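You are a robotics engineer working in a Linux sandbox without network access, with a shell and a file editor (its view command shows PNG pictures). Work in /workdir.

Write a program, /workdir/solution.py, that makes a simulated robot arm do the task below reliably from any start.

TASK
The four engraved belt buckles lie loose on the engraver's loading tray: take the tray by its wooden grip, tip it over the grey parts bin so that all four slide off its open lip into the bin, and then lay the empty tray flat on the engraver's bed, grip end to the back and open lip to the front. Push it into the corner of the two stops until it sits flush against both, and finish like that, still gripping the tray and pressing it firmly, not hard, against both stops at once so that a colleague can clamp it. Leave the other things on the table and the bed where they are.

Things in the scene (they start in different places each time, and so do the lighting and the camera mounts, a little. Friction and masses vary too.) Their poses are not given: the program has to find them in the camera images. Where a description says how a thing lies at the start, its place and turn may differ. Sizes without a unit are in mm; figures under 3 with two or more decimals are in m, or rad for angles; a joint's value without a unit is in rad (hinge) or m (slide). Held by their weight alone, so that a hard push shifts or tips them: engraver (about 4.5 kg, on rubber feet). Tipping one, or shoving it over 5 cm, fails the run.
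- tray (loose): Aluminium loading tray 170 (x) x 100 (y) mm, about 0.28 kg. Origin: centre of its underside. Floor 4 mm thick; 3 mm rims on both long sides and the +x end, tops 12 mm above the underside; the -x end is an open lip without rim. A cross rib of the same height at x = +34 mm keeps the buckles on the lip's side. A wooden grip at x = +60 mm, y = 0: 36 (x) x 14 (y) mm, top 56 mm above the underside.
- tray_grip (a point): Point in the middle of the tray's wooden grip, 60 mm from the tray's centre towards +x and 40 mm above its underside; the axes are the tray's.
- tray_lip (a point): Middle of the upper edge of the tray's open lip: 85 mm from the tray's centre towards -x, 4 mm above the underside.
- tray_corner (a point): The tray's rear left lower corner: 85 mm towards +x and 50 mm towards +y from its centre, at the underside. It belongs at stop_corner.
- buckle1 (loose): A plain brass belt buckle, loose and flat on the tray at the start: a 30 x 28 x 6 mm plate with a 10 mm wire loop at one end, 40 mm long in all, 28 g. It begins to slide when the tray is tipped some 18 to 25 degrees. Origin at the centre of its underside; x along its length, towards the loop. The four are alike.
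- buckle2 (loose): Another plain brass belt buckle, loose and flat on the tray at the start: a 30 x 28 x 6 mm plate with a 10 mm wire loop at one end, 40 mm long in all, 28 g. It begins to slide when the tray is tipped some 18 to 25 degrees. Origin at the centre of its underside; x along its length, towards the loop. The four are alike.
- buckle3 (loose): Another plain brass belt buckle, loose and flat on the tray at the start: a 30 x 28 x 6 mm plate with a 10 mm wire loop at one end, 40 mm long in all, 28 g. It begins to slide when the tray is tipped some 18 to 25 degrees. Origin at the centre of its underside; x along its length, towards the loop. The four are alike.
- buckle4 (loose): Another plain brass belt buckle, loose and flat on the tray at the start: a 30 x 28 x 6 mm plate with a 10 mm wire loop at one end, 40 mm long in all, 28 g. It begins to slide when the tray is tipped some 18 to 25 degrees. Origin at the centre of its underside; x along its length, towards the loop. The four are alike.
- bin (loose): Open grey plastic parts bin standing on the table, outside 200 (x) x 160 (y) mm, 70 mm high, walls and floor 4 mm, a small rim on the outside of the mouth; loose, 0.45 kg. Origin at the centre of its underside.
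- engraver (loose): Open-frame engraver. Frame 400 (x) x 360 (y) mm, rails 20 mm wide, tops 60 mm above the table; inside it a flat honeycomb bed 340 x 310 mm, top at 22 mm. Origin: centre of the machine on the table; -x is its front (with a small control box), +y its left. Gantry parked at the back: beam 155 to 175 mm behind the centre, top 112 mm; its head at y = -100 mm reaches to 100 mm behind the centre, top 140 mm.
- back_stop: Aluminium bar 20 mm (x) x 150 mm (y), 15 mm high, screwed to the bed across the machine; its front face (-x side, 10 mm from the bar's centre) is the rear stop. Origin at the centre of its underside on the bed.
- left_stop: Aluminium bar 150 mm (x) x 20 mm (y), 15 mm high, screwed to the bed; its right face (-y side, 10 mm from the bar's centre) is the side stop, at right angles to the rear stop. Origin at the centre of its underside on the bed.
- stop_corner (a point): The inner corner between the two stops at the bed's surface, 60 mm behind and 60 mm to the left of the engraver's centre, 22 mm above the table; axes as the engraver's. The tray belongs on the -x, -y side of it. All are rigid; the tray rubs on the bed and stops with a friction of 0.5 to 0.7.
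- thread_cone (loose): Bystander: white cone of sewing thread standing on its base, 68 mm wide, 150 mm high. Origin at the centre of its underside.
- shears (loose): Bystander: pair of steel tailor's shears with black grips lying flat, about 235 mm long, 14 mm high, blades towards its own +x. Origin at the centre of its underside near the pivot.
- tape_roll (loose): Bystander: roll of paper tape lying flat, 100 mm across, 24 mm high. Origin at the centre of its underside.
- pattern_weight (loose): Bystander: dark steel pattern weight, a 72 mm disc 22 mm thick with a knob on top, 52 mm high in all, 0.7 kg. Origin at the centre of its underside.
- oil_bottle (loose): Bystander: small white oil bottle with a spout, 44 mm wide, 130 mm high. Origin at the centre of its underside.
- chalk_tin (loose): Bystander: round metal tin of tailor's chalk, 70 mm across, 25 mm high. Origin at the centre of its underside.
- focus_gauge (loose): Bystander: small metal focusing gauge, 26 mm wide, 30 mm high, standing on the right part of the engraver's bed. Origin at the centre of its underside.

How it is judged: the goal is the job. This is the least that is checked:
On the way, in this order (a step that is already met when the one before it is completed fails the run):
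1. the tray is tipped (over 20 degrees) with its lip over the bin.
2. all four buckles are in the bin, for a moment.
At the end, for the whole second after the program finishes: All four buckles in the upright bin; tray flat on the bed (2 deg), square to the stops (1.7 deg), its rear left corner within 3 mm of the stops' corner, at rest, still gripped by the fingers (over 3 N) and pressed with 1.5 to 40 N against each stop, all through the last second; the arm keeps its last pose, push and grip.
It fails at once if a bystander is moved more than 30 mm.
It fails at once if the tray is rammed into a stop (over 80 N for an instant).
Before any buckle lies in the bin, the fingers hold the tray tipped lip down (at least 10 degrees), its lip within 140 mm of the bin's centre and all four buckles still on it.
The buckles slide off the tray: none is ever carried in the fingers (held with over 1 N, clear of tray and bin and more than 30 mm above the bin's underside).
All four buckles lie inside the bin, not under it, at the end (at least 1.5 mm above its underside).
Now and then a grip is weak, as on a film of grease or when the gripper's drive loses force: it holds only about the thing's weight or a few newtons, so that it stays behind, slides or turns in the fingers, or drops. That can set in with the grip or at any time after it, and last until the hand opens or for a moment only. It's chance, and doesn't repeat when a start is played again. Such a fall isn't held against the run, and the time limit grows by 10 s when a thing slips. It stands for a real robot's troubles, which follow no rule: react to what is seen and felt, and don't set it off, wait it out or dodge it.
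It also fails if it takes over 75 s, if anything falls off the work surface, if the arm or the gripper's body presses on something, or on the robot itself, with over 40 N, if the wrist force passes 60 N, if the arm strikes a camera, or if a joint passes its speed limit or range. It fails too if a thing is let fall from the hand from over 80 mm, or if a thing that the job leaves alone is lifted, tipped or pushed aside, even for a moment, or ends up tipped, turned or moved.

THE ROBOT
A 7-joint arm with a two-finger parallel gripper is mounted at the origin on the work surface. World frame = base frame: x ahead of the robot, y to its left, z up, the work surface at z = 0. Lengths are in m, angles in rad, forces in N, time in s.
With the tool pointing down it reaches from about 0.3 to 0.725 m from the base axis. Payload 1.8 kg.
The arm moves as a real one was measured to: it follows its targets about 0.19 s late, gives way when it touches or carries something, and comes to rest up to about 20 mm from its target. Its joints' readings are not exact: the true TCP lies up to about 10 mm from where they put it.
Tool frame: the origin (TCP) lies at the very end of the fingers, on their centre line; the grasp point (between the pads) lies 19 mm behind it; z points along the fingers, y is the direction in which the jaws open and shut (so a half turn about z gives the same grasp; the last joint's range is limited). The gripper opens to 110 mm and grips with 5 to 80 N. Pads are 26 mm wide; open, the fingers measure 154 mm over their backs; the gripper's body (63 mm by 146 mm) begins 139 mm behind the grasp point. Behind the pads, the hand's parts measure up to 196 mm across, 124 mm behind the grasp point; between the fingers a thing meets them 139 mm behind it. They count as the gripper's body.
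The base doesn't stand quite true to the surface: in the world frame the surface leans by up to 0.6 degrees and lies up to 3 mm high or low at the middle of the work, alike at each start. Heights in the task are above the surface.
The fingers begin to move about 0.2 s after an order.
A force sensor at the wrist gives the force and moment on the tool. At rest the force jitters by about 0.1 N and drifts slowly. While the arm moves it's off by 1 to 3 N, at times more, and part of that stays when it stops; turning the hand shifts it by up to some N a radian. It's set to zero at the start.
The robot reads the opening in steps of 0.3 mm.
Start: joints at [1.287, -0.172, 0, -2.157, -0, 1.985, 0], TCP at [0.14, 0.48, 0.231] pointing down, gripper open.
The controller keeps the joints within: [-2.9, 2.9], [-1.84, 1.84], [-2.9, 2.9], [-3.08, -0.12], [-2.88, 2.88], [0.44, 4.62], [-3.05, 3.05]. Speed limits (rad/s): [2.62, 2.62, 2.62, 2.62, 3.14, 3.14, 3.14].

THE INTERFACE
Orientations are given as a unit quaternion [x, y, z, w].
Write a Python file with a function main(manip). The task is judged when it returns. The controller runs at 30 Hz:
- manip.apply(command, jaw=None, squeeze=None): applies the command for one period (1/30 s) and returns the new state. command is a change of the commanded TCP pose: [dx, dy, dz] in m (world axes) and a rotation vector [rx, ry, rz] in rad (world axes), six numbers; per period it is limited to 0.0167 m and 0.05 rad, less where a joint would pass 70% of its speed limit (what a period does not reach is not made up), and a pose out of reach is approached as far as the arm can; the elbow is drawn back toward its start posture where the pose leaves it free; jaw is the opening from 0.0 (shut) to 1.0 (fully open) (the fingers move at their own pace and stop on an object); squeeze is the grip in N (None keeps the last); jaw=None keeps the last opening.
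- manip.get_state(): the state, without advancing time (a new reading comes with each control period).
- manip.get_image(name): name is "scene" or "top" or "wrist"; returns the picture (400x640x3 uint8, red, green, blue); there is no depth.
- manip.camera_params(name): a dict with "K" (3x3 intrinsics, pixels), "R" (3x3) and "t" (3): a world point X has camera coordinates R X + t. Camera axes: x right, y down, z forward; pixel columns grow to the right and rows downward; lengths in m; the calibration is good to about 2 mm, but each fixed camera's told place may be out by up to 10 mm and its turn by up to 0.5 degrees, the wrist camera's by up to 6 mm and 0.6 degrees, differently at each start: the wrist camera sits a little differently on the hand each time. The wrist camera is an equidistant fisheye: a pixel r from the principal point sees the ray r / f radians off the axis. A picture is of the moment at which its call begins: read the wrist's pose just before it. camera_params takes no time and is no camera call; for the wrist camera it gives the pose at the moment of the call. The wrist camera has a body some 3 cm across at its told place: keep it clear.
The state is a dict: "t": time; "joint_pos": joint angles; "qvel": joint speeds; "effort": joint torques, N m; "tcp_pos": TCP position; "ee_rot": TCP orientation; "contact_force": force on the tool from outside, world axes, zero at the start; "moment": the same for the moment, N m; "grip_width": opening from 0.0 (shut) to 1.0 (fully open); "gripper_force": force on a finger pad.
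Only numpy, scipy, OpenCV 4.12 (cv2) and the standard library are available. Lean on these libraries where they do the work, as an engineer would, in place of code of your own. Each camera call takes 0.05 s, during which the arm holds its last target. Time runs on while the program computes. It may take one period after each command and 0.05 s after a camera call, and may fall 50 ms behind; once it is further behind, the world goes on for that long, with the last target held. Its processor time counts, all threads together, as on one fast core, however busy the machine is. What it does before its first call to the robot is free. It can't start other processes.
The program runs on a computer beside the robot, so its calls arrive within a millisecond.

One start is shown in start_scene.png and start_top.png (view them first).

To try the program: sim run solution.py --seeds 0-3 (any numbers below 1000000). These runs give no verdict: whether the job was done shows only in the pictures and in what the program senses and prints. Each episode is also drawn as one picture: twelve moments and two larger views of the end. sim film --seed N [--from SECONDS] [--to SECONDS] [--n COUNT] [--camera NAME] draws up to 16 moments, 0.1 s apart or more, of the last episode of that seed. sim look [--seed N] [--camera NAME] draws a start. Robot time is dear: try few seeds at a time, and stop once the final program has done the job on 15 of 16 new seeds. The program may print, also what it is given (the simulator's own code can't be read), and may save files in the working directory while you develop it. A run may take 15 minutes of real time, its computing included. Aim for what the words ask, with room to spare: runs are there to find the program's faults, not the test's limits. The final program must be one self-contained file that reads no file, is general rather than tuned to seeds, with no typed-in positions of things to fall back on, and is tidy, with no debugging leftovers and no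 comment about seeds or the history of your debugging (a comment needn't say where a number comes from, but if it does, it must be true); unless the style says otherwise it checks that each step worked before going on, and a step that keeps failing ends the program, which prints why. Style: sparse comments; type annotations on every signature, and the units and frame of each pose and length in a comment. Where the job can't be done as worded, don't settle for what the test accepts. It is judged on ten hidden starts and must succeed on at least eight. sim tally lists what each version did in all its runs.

View /workdir/start_scene.png

View /workdir/start_top.png

```bash
cd /workdir; ls -la; sim --help; nproc; python3 -c "import cv2,scipy,numpy;print(cv2.__version__,scipy.__version__,numpy.__version__)"
```

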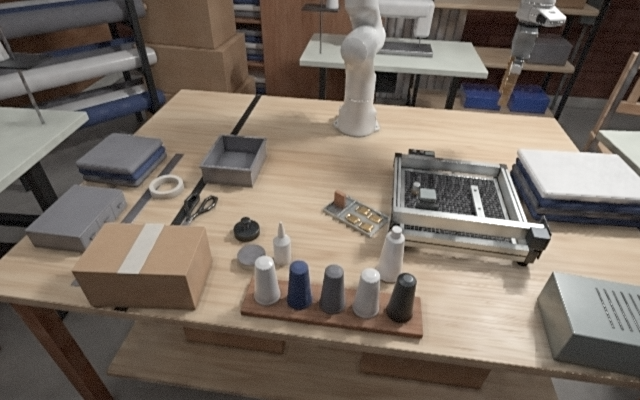

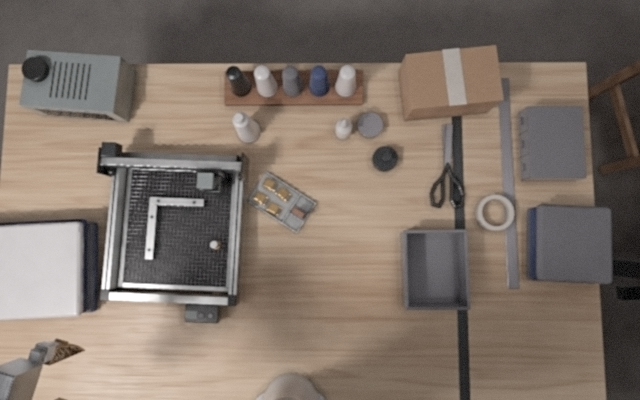

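```text
total 716
drwxr-xr-x  3 agent agent   4096 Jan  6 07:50 .
drwxr-xr-x 23 root  root    4096 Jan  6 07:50 ..
drwxr-xr-x  2 agent agent   4096 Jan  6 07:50 pics
-rw-r--r--  1 agent agent 381348 Jan  1  1970 start_scene.png
-rw-r--r--  1 agent agent 333801 Jan  1  1970 start_top.png
usage: sim [-h] {run,look,film,tally} ...

positional arguments:
  {run,look,film,tally}

options:
  -h, --help            show this help message and exit
4
4.12.0 1.16.1 2.3.5
```

```bash
cd /workdir; sim run --help; sim look --help; sim film --help; sim tally; for s in 1 2 3 4 5 6; do sim look --seed $s --camera top; done; ls pics
```

```text
usage: sim run [-h] [--seeds SEEDS] [--film] program

positional arguments:
  program

options:
  -h, --help     show this help message and exit
  --seeds SEEDS
  --film
usage: sim look [-h] [--seed SEED] [--camera CAMERA]

options:
  -h, --help       show this help message and exit
  --seed SEED
  --camera CAMERA
usage: sim film [-h] [--seed SEED] [--from START] [--to STOP] [--n N]
                [--camera CAMERA]

options:
  -h, --help       show this help message and exit
  --seed SEED
  --from START
  --to STOP
  --n N
  --camera CAMERA
no runs yet
picture: /workdir/pics/look_1.png
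picture: /workdir/pics/look_2.png
picture: /workdir/pics/look_3.png
picture: /workdir/pics/look_4.png
picture: /workdir/pics/look_5.png
picture: /workdir/pics/look_6.png
look_1.png
look_2.png
look_3.png
look_4.png
look_5.png
look_6.png
```

```bash
cd /workdir; python3 -c "
import cv2,numpy as np
ims=[cv2.imread(f'pics/look_{i}.png') for i in range(1,7)]
print(ims[0].shape)
cv2.imwrite('m.png',np.vstack([np.hstack(ims[i:i+2]) for i in (0,2,4)]))"
```

View /workdir/m.png

```text
(400, 640, 3)
```

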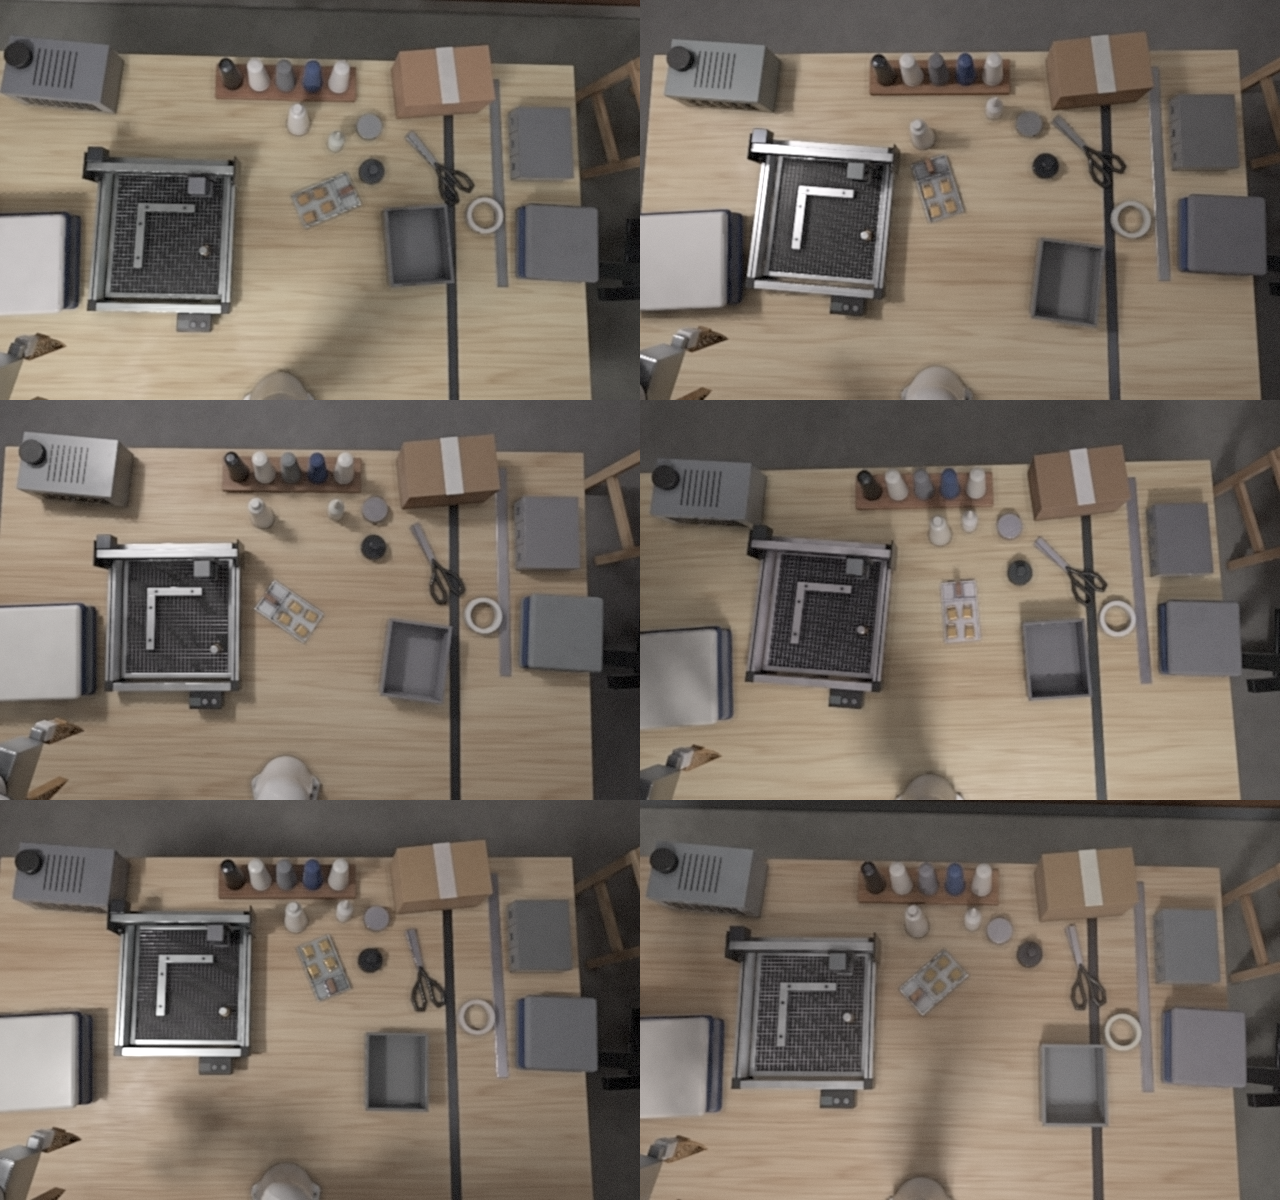

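```bash
cd /workdir; mkdir -p data; cat > probe.py <<'E'
import numpy as np, pickle, time, os
def main(manip):
    d={'s':manip.get_state()}
    for n in ('top','scene','wrist'):
        d[n+'_p']=manip.camera_params(n); d[n]=manip.get_image(n)
    k=len(os.listdir('/workdir/data'))
    pickle.dump(d,open(f'/workdir/data/p{k}.pkl','wb'))
    print(k,d['s']); 
    for n in ('top','scene','wrist'):
        p=d[n+'_p'];print(n,p, -np.array(p['R']).T@np.array(p['t']))
E
sim run probe.py --seeds 1; ls data; sim look --seed 1 --camera wrist
```

```text
seed 1: ran (1.45 s)
  peaks (forces smoothed over 0.04 s; joint_speed as a share of its limit): {'wrist_N': 0.06, 'joint_speed': 0.0}
  printed:
    0 {'t': 0.0, 'joint_pos': array([ 1.28700307e+00, -1.65884006e-01, -3.55485393e-05, -2.15663613e+00,
            2.30640602e-07,  1.98528546e+00, -4.38445172e-07]), 'qvel': array([-1.53391048e-03, -2.77371469e-05,  1.54438436e-03,  1.77774927e-03,
            1.02632049e-03,  1.37064708e-03,  6.53437573e-04]), 'effort': array([ 2.74096805e-01, -2.79460943e+01,  1.75751379e-01,  2.55785055e+01,
            7.64911907e-01,  2.72752938e+00, -6.68920749e-04]), 'tcp_pos': array([0.13989056, 0.47956616, 0.2282759 ]), 'ee_rot': array([ 0.80000717,  0.59998422, -0.00218851,  0.00163753]), 'contact_force': array([0., 0., 0.]), 'moment': array([ 0.00242121, -0.00553962,  0.00163895]), 'gripper_force': 0.0, 'grip_width': 0.9995113122171946}
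    top {'K': array([[425.85738024,   0.        , 318.9982056 ],
           [  0.        , 425.85738024, 193.67823535],
           [  0.        ,   0.        ,   1.        ]]), 'R': array([[ 0.01419237, -0.99959749,  0.02456479],
           [-0.99282938, -0.01700407, -0.1183245 ],
           [ 0.11869458, -0.02270934, -0.99267109]]), 't': array([-0.09642033,  0.54047658,  1.12626268])} [ 0.40428818 -0.06161454  1.18432856]
    scene {'K': array([[385.85780735,   0.        , 320.41056636],
           [  0.        , 385.85780735, 195.06265321],
           [  0.        ,   0.        ,   1.        ]]), 'R': array([[-0.12792584,  0.99164272, -0.01672386],
           [ 0.64018143,  0.06968341, -0.76505683],
           [-0.75749766, -0.10857684, -0.64374557]]), 't': array([ 0.16240247, -0.32348625,  1.54442394])} [1.39776289 0.02918507 0.7494467 ]
    wrist {'K': array([[309.70691629,   0.        , 313.93617341],
           [  0.        , 309.70691629, 201.73441596],
           [  0.        ,   0.        ,   1.        ]]), 'R': array([[ 9.60000916e-01, -2.79996632e-01,  3.57598264e-04],
           [-2.71829028e-01, -9.31689592e-01,  2.40963655e-01],
           [-6.71358411e-02, -2.31422535e-01, -9.70534074e-01]]), 't': array([-0.01700259,  0.45254522,  0.57517603])} [0.17795235 0.5499797  0.44918706]
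1 run
p0.pkl
picture: /workdir/pics/look_7.png
```

View /workdir/pics/look_7.png

```bash
cd /workdir; ls pics; sim run probe.py --seeds 2-12 | grep -c ran; ls data
```

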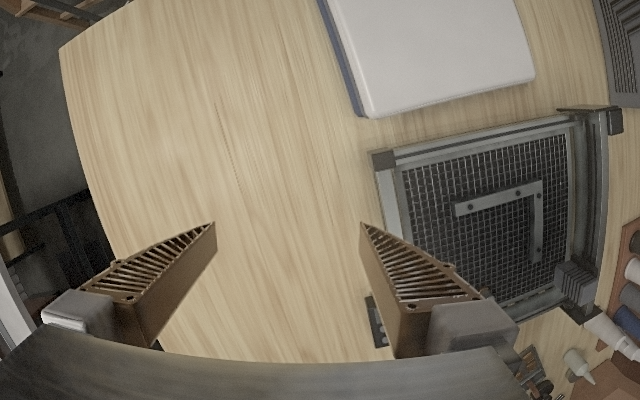

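```text
look_1.png
look_2.png
look_3.png
look_4.png
look_5.png
look_6.png
look_7.png
11
p0.pkl
p1.pkl
p10.pkl
p11.pkl
p2.pkl
p3.pkl
p4.pkl
p5.pkl
p6.pkl
p7.pkl
p8.pkl
p9.pkl
```

```bash
cd /workdir; cat > ortho.py <<'E'
import cv2,numpy as np,pickle
def ortho(im,p,z,x0,x1,y0,y1,res):
    xs=np.arange(x1,x0,-res);ys=np.arange(y1,y0,-res)
    X,Y=np.meshgrid(xs,ys,indexing='ij');P=np.stack([X,Y,0*X+z],-1)@p['R'].T+p['t']
    uv=(P/P[...,2:])@p['K'].T
    return cv2.remap(im,uv[...,0].astype('f4'),uv[...,1].astype('f4'),cv2.INTER_CUBIC)
if __name__=='__main__':
    o=[]
    for k in range(12):
        d=pickle.load(open(f'data/p{k}.pkl','rb'))
        a=ortho(d['top'],d['top_p'],0.01,0.1,0.9,-0.6,0.7,0.002)[...,::-1].copy()
        for x in np.arange(.1,.9,.1):
            for y in np.arange(-.6,.7,.1): cv2.circle(a,(int((0.7-y)/.002),int((.9-x)/.002)),2 if abs(y)<.01 or abs(x-.5)<.01 else 1,(0,0,255),-1)
        o.append(a)
    cv2.imwrite('m.png',np.vstack([np.hstack(o[i:i+3]) for i in (0,3,6,9)]))
E
python3 ortho.py
```

View /workdir/m.png

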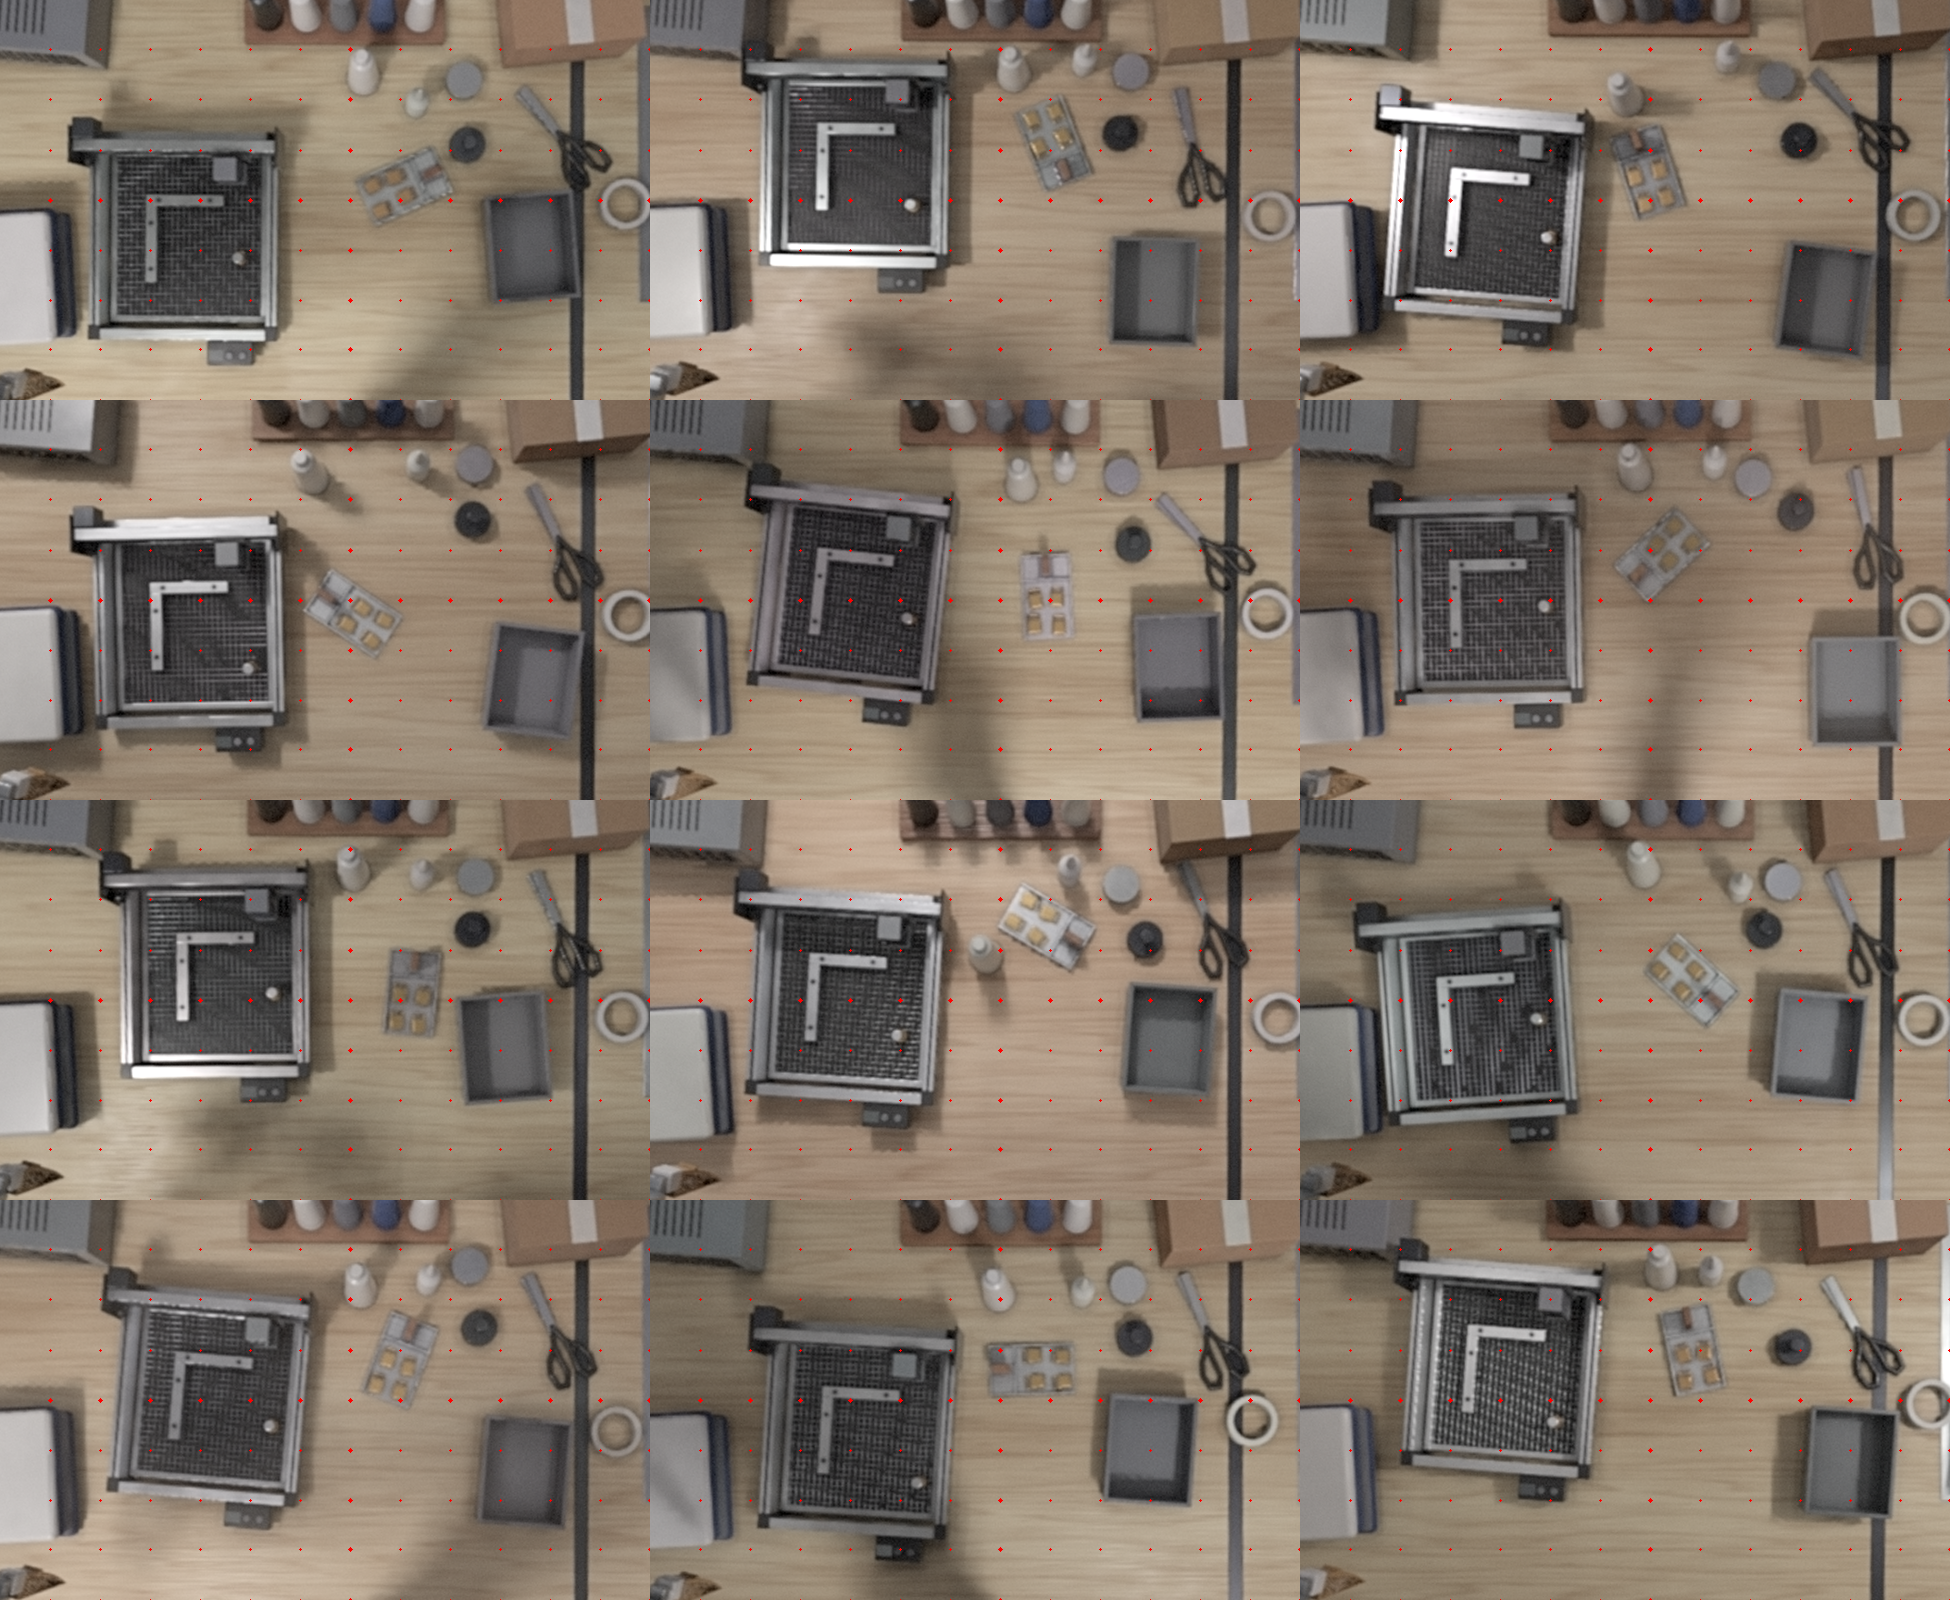

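```bash
cd /workdir; cat > t1.py <<'E'
import cv2,numpy as np,pickle
from ortho import ortho
o=[]
for k in range(12):
    d=pickle.load(open(f'data/p{k}.pkl','rb'))
    a=ortho(d['top'],d['top_p'],0.01,0.1,0.9,-0.6,0.7,0.002).astype('f4')
    a=cv2.GaussianBlur(a,(0,0),1)
    c=(a[...,0]-a[...,2])/(a.sum(-1)+30)
    print(np.median(c), c[200:300,320:380].mean())
    o.append(np.clip(c/np.median(c[200:380,320:400])*128,0,255).astype('u1'))
cv2.imwrite('m.png',np.vstack([np.hstack(o[i:i+3]) for i in (0,3,6,9)]))
E
python3 t1.py
```

View /workdir/m.png

```text
0.07678853 0.087313354
0.080044165 0.0818742
0.07895556 0.09130748
0.077950925 0.06895018
0.08172406 0.089596905
0.08370375 0.09034546
0.07465558 0.08282313
0.08327931 0.083694965
0.07741171 0.08328466
0.075065486 0.07738386
0.07323142 0.08744787
0.07955344 0.08958744
```

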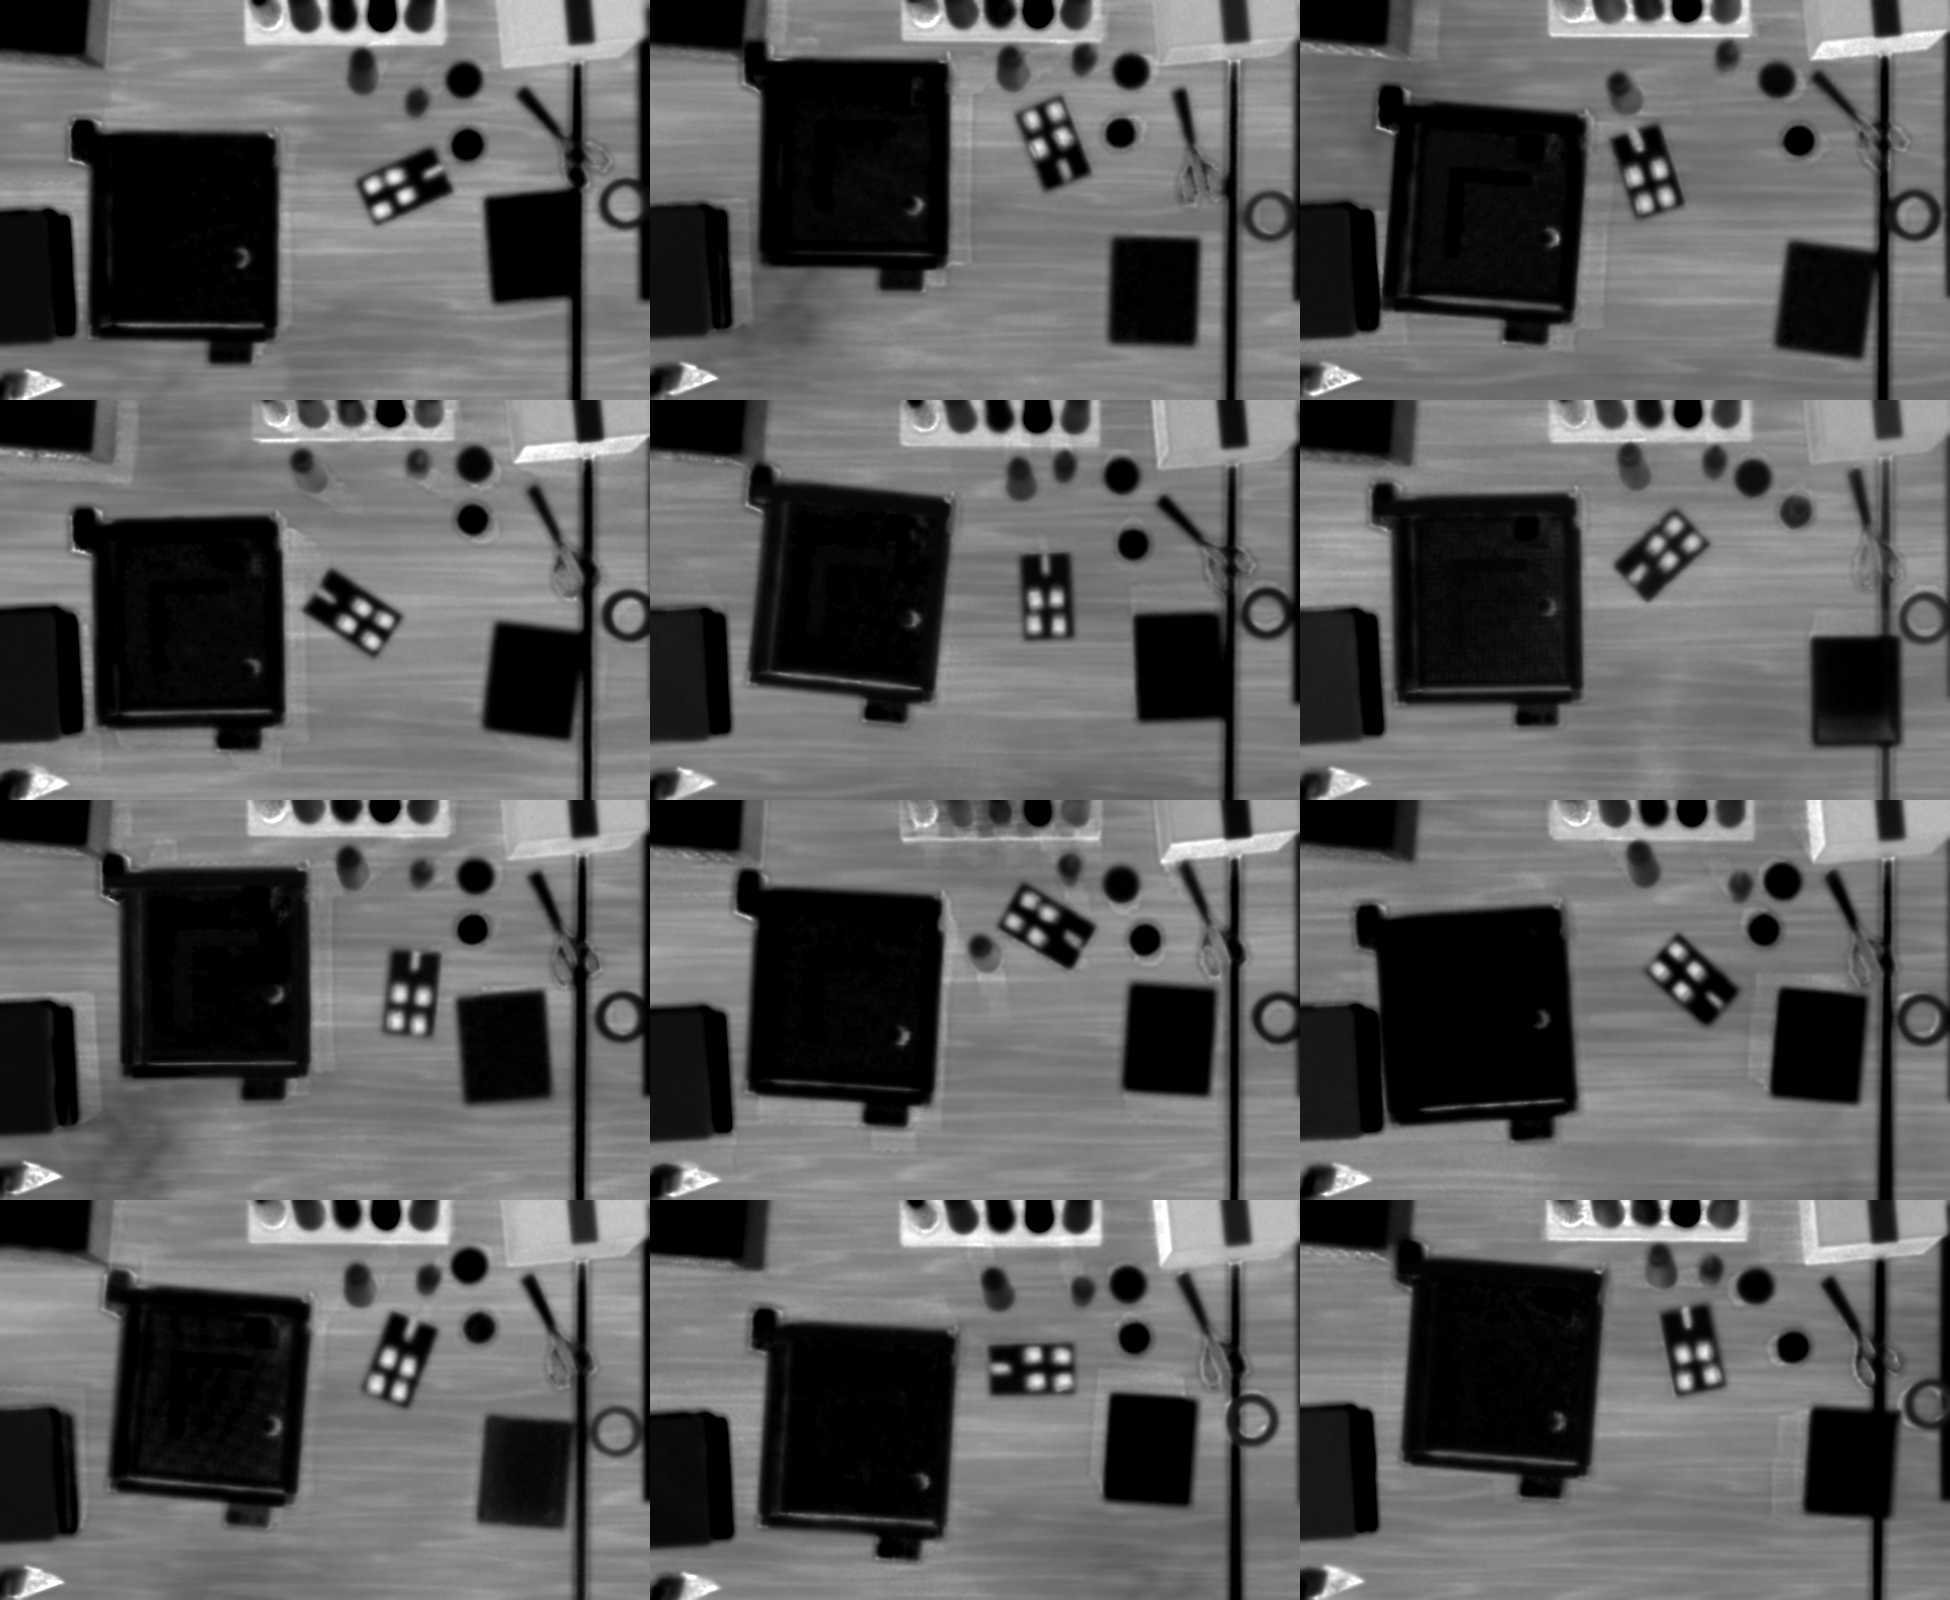

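```bash
cd /workdir; cat > vis.py <<'E'
import cv2,numpy as np
from scipy.spatial.transform import Rotation as Rot
def project(p,X,fish):
    c=X@p['R'].T+p['t'];K=p['K']
    if fish:
        r=np.hypot(c[...,0],c[...,1])+1e-9; s=np.arctan2(r,c[...,2])/r
    else: s=1/c[...,2]
    return np.stack([c[...,0]*s*K[0,0]+K[0,2],c[...,1]*s*K[1,1]+K[1,2]],-1)
def warmth(im):
    a=im.astype('f4');return (a[...,0]-a[...,2])/(a.sum(-1)+30)
def plan(im,p,z,lo,n,res,fish=False):
    X,Y=np.meshgrid(lo[0]+res*np.arange(n[0]),lo[1]+res*np.arange(n[1]))
    uv=project(p,np.stack([X,Y,0*X+z],-1),fish).astype('f4')
    return cv2.remap(im,uv[...,0],uv[...,1],cv2.INTER_LINEAR)
def match(m,lo,res,rects,yaws):
    h=int(max(np.hypot(abs(r[0])+r[2],abs(r[1])+r[3]) for r in rects)/res)+1
    X,Y=np.meshgrid(*[res*np.arange(-h,h+1)]*2);best=(9,)
    for a in yaws:
        x=X*np.cos(a)+Y*np.sin(a);y=-X*np.sin(a)+Y*np.cos(a)
        T=np.zeros(X.shape,'f4');W=T.copy()
        for cx,cy,hx,hy,v,w in rects:
            i=(abs(x-cx)<=hx)&(abs(y-cy)<=hy);T[i]=v;W[i]=w
        s=cv2.matchTemplate(m,T,cv2.TM_SQDIFF,mask=W)/(W**2).sum()
        v,_,l,_=cv2.minMaxLoc(s)
        if v<best[0]:best=(v,lo[0]+res*(l[0]+h),lo[1]+res*(l[1]+h),a)
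    return best
def coarse(im,p):
    w=cv2.GaussianBlur(warmth(im),(0,0),0.8);res=.004;lo=(.05,-.65);n=(220,350)
    m=plan(w,p,.008,lo,n,res);wood=np.median(m[m>.04]);w=np.clip(w/wood,0,1)
    T=[(0,0,.097,.062,1,1),(0,0,.085,.05,0,1),(.062,0,.018,.007,1,1)]+[(x,y,.016,.014,1,1) for x in(-.055,0) for y in(-.023,.023)]
    t=match(plan(w,p,.008,lo,n,res),lo,res,T,np.radians(np.arange(0,360,6)))
    b=match(plan(w,p,.07,lo,n,res),lo,res,[(0,0,.125,.105,1,1),(0,0,.103,.083,0,1)],np.radians(np.arange(-90,90,4)))
    e=match(plan(w,p,.06,(-.05,-.65),(260,370),res),(-.05,-.65),res,[(0,0,.225,.205,1,1),(0,0,.2,.18,0,.5)],np.radians(np.arange(-30,31,2)))
    return t,b,e
E
cat > t2.py <<'E'
from vis import *;import pickle,time
o=[]
for k in range(12):
    d=pickle.load(open(f'data/p{k}.pkl','rb'));t0=time.process_time()
    r=coarse(d['top'],d['top_p']);print(k,np.round(r,3).tolist(),round(time.process_time()-t0,2))
    im=d['top'][...,::-1].copy()
    for (s,x,y,a),(hx,hy,z) in zip(r,[(.085,.05,.008),(.1,.08,.07),(.2,.18,.06)]):
        P=Rot.from_euler('z',a).apply([[hx,hy,z],[-hx,hy,z],[-hx,-hy,z],[hx,-hy,z],[hx,0,z],[0,0,z],[hx,0,z]])+[x,y,0]
        cv2.polylines(im,[project(d['top_p'],P,0).round().astype('i4')],True,(0,0,255))
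    o.append(im[50:350,50:520])
cv2.imwrite('m.png',np.vstack([np.hstack(o[i:i+3]) for i in (0,3,6,9)]))
E
python3 t2.py
```

View /workdir/m.png

```text
0 [[0.122, 0.53, -0.106, 5.131], [0.059, 0.406, -0.354, 0.035], [0.07, 0.426, 0.318, 0.0]] 3.17
1 [[0.139, 0.614, -0.106, 3.456], [0.024, 0.322, -0.294, -0.035], [0.069, 0.566, 0.278, 0.0]] 3.14
2 [[0.137, 0.558, 0.006, 0.314], [0.058, 0.306, -0.334, -0.105], [0.114, 0.474, 0.31, -0.07]] 3.12
3 [[0.112, 0.474, -0.006, 0.942], [0.077, 0.342, -0.35, -0.175], [0.075, 0.454, 0.306, 0.0]] 3.58
4 [[0.117, 0.506, -0.094, 0.0], [0.089, 0.37, -0.346, 0.105], [0.066, 0.514, 0.282, -0.105]] 3.1
5 [[0.123, 0.594, -0.022, 2.304], [0.043, 0.322, -0.394, 0.035], [0.067, 0.498, 0.31, 0.035]] 3.07
6 [[0.135, 0.514, -0.122, 6.178], [0.024, 0.406, -0.298, 0.105], [0.069, 0.55, 0.258, 0.0]] 3.06
7 [[0.109, 0.65, -0.09, 4.189], [0.026, 0.422, -0.326, -0.035], [0.076, 0.506, 0.294, -0.035]] 3.06
8 [[0.121, 0.538, -0.082, 3.979], [0.028, 0.41, -0.322, -0.105], [0.135, 0.466, 0.326, 0.07]] 3.07
9 [[0.138, 0.578, -0.098, 5.864], [0.07, 0.358, -0.334, -0.035], [0.061, 0.506, 0.266, -0.07]] 3.07
10 [[0.135, 0.562, -0.066, 1.571], [0.023, 0.402, -0.29, -0.035], [0.072, 0.442, 0.27, -0.07]] 3.32
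11 [[0.125, 0.598, -0.086, 0.209], [0.043, 0.378, -0.386, -0.035], [0.077, 0.558, 0.278, -0.07]] 4.08
```

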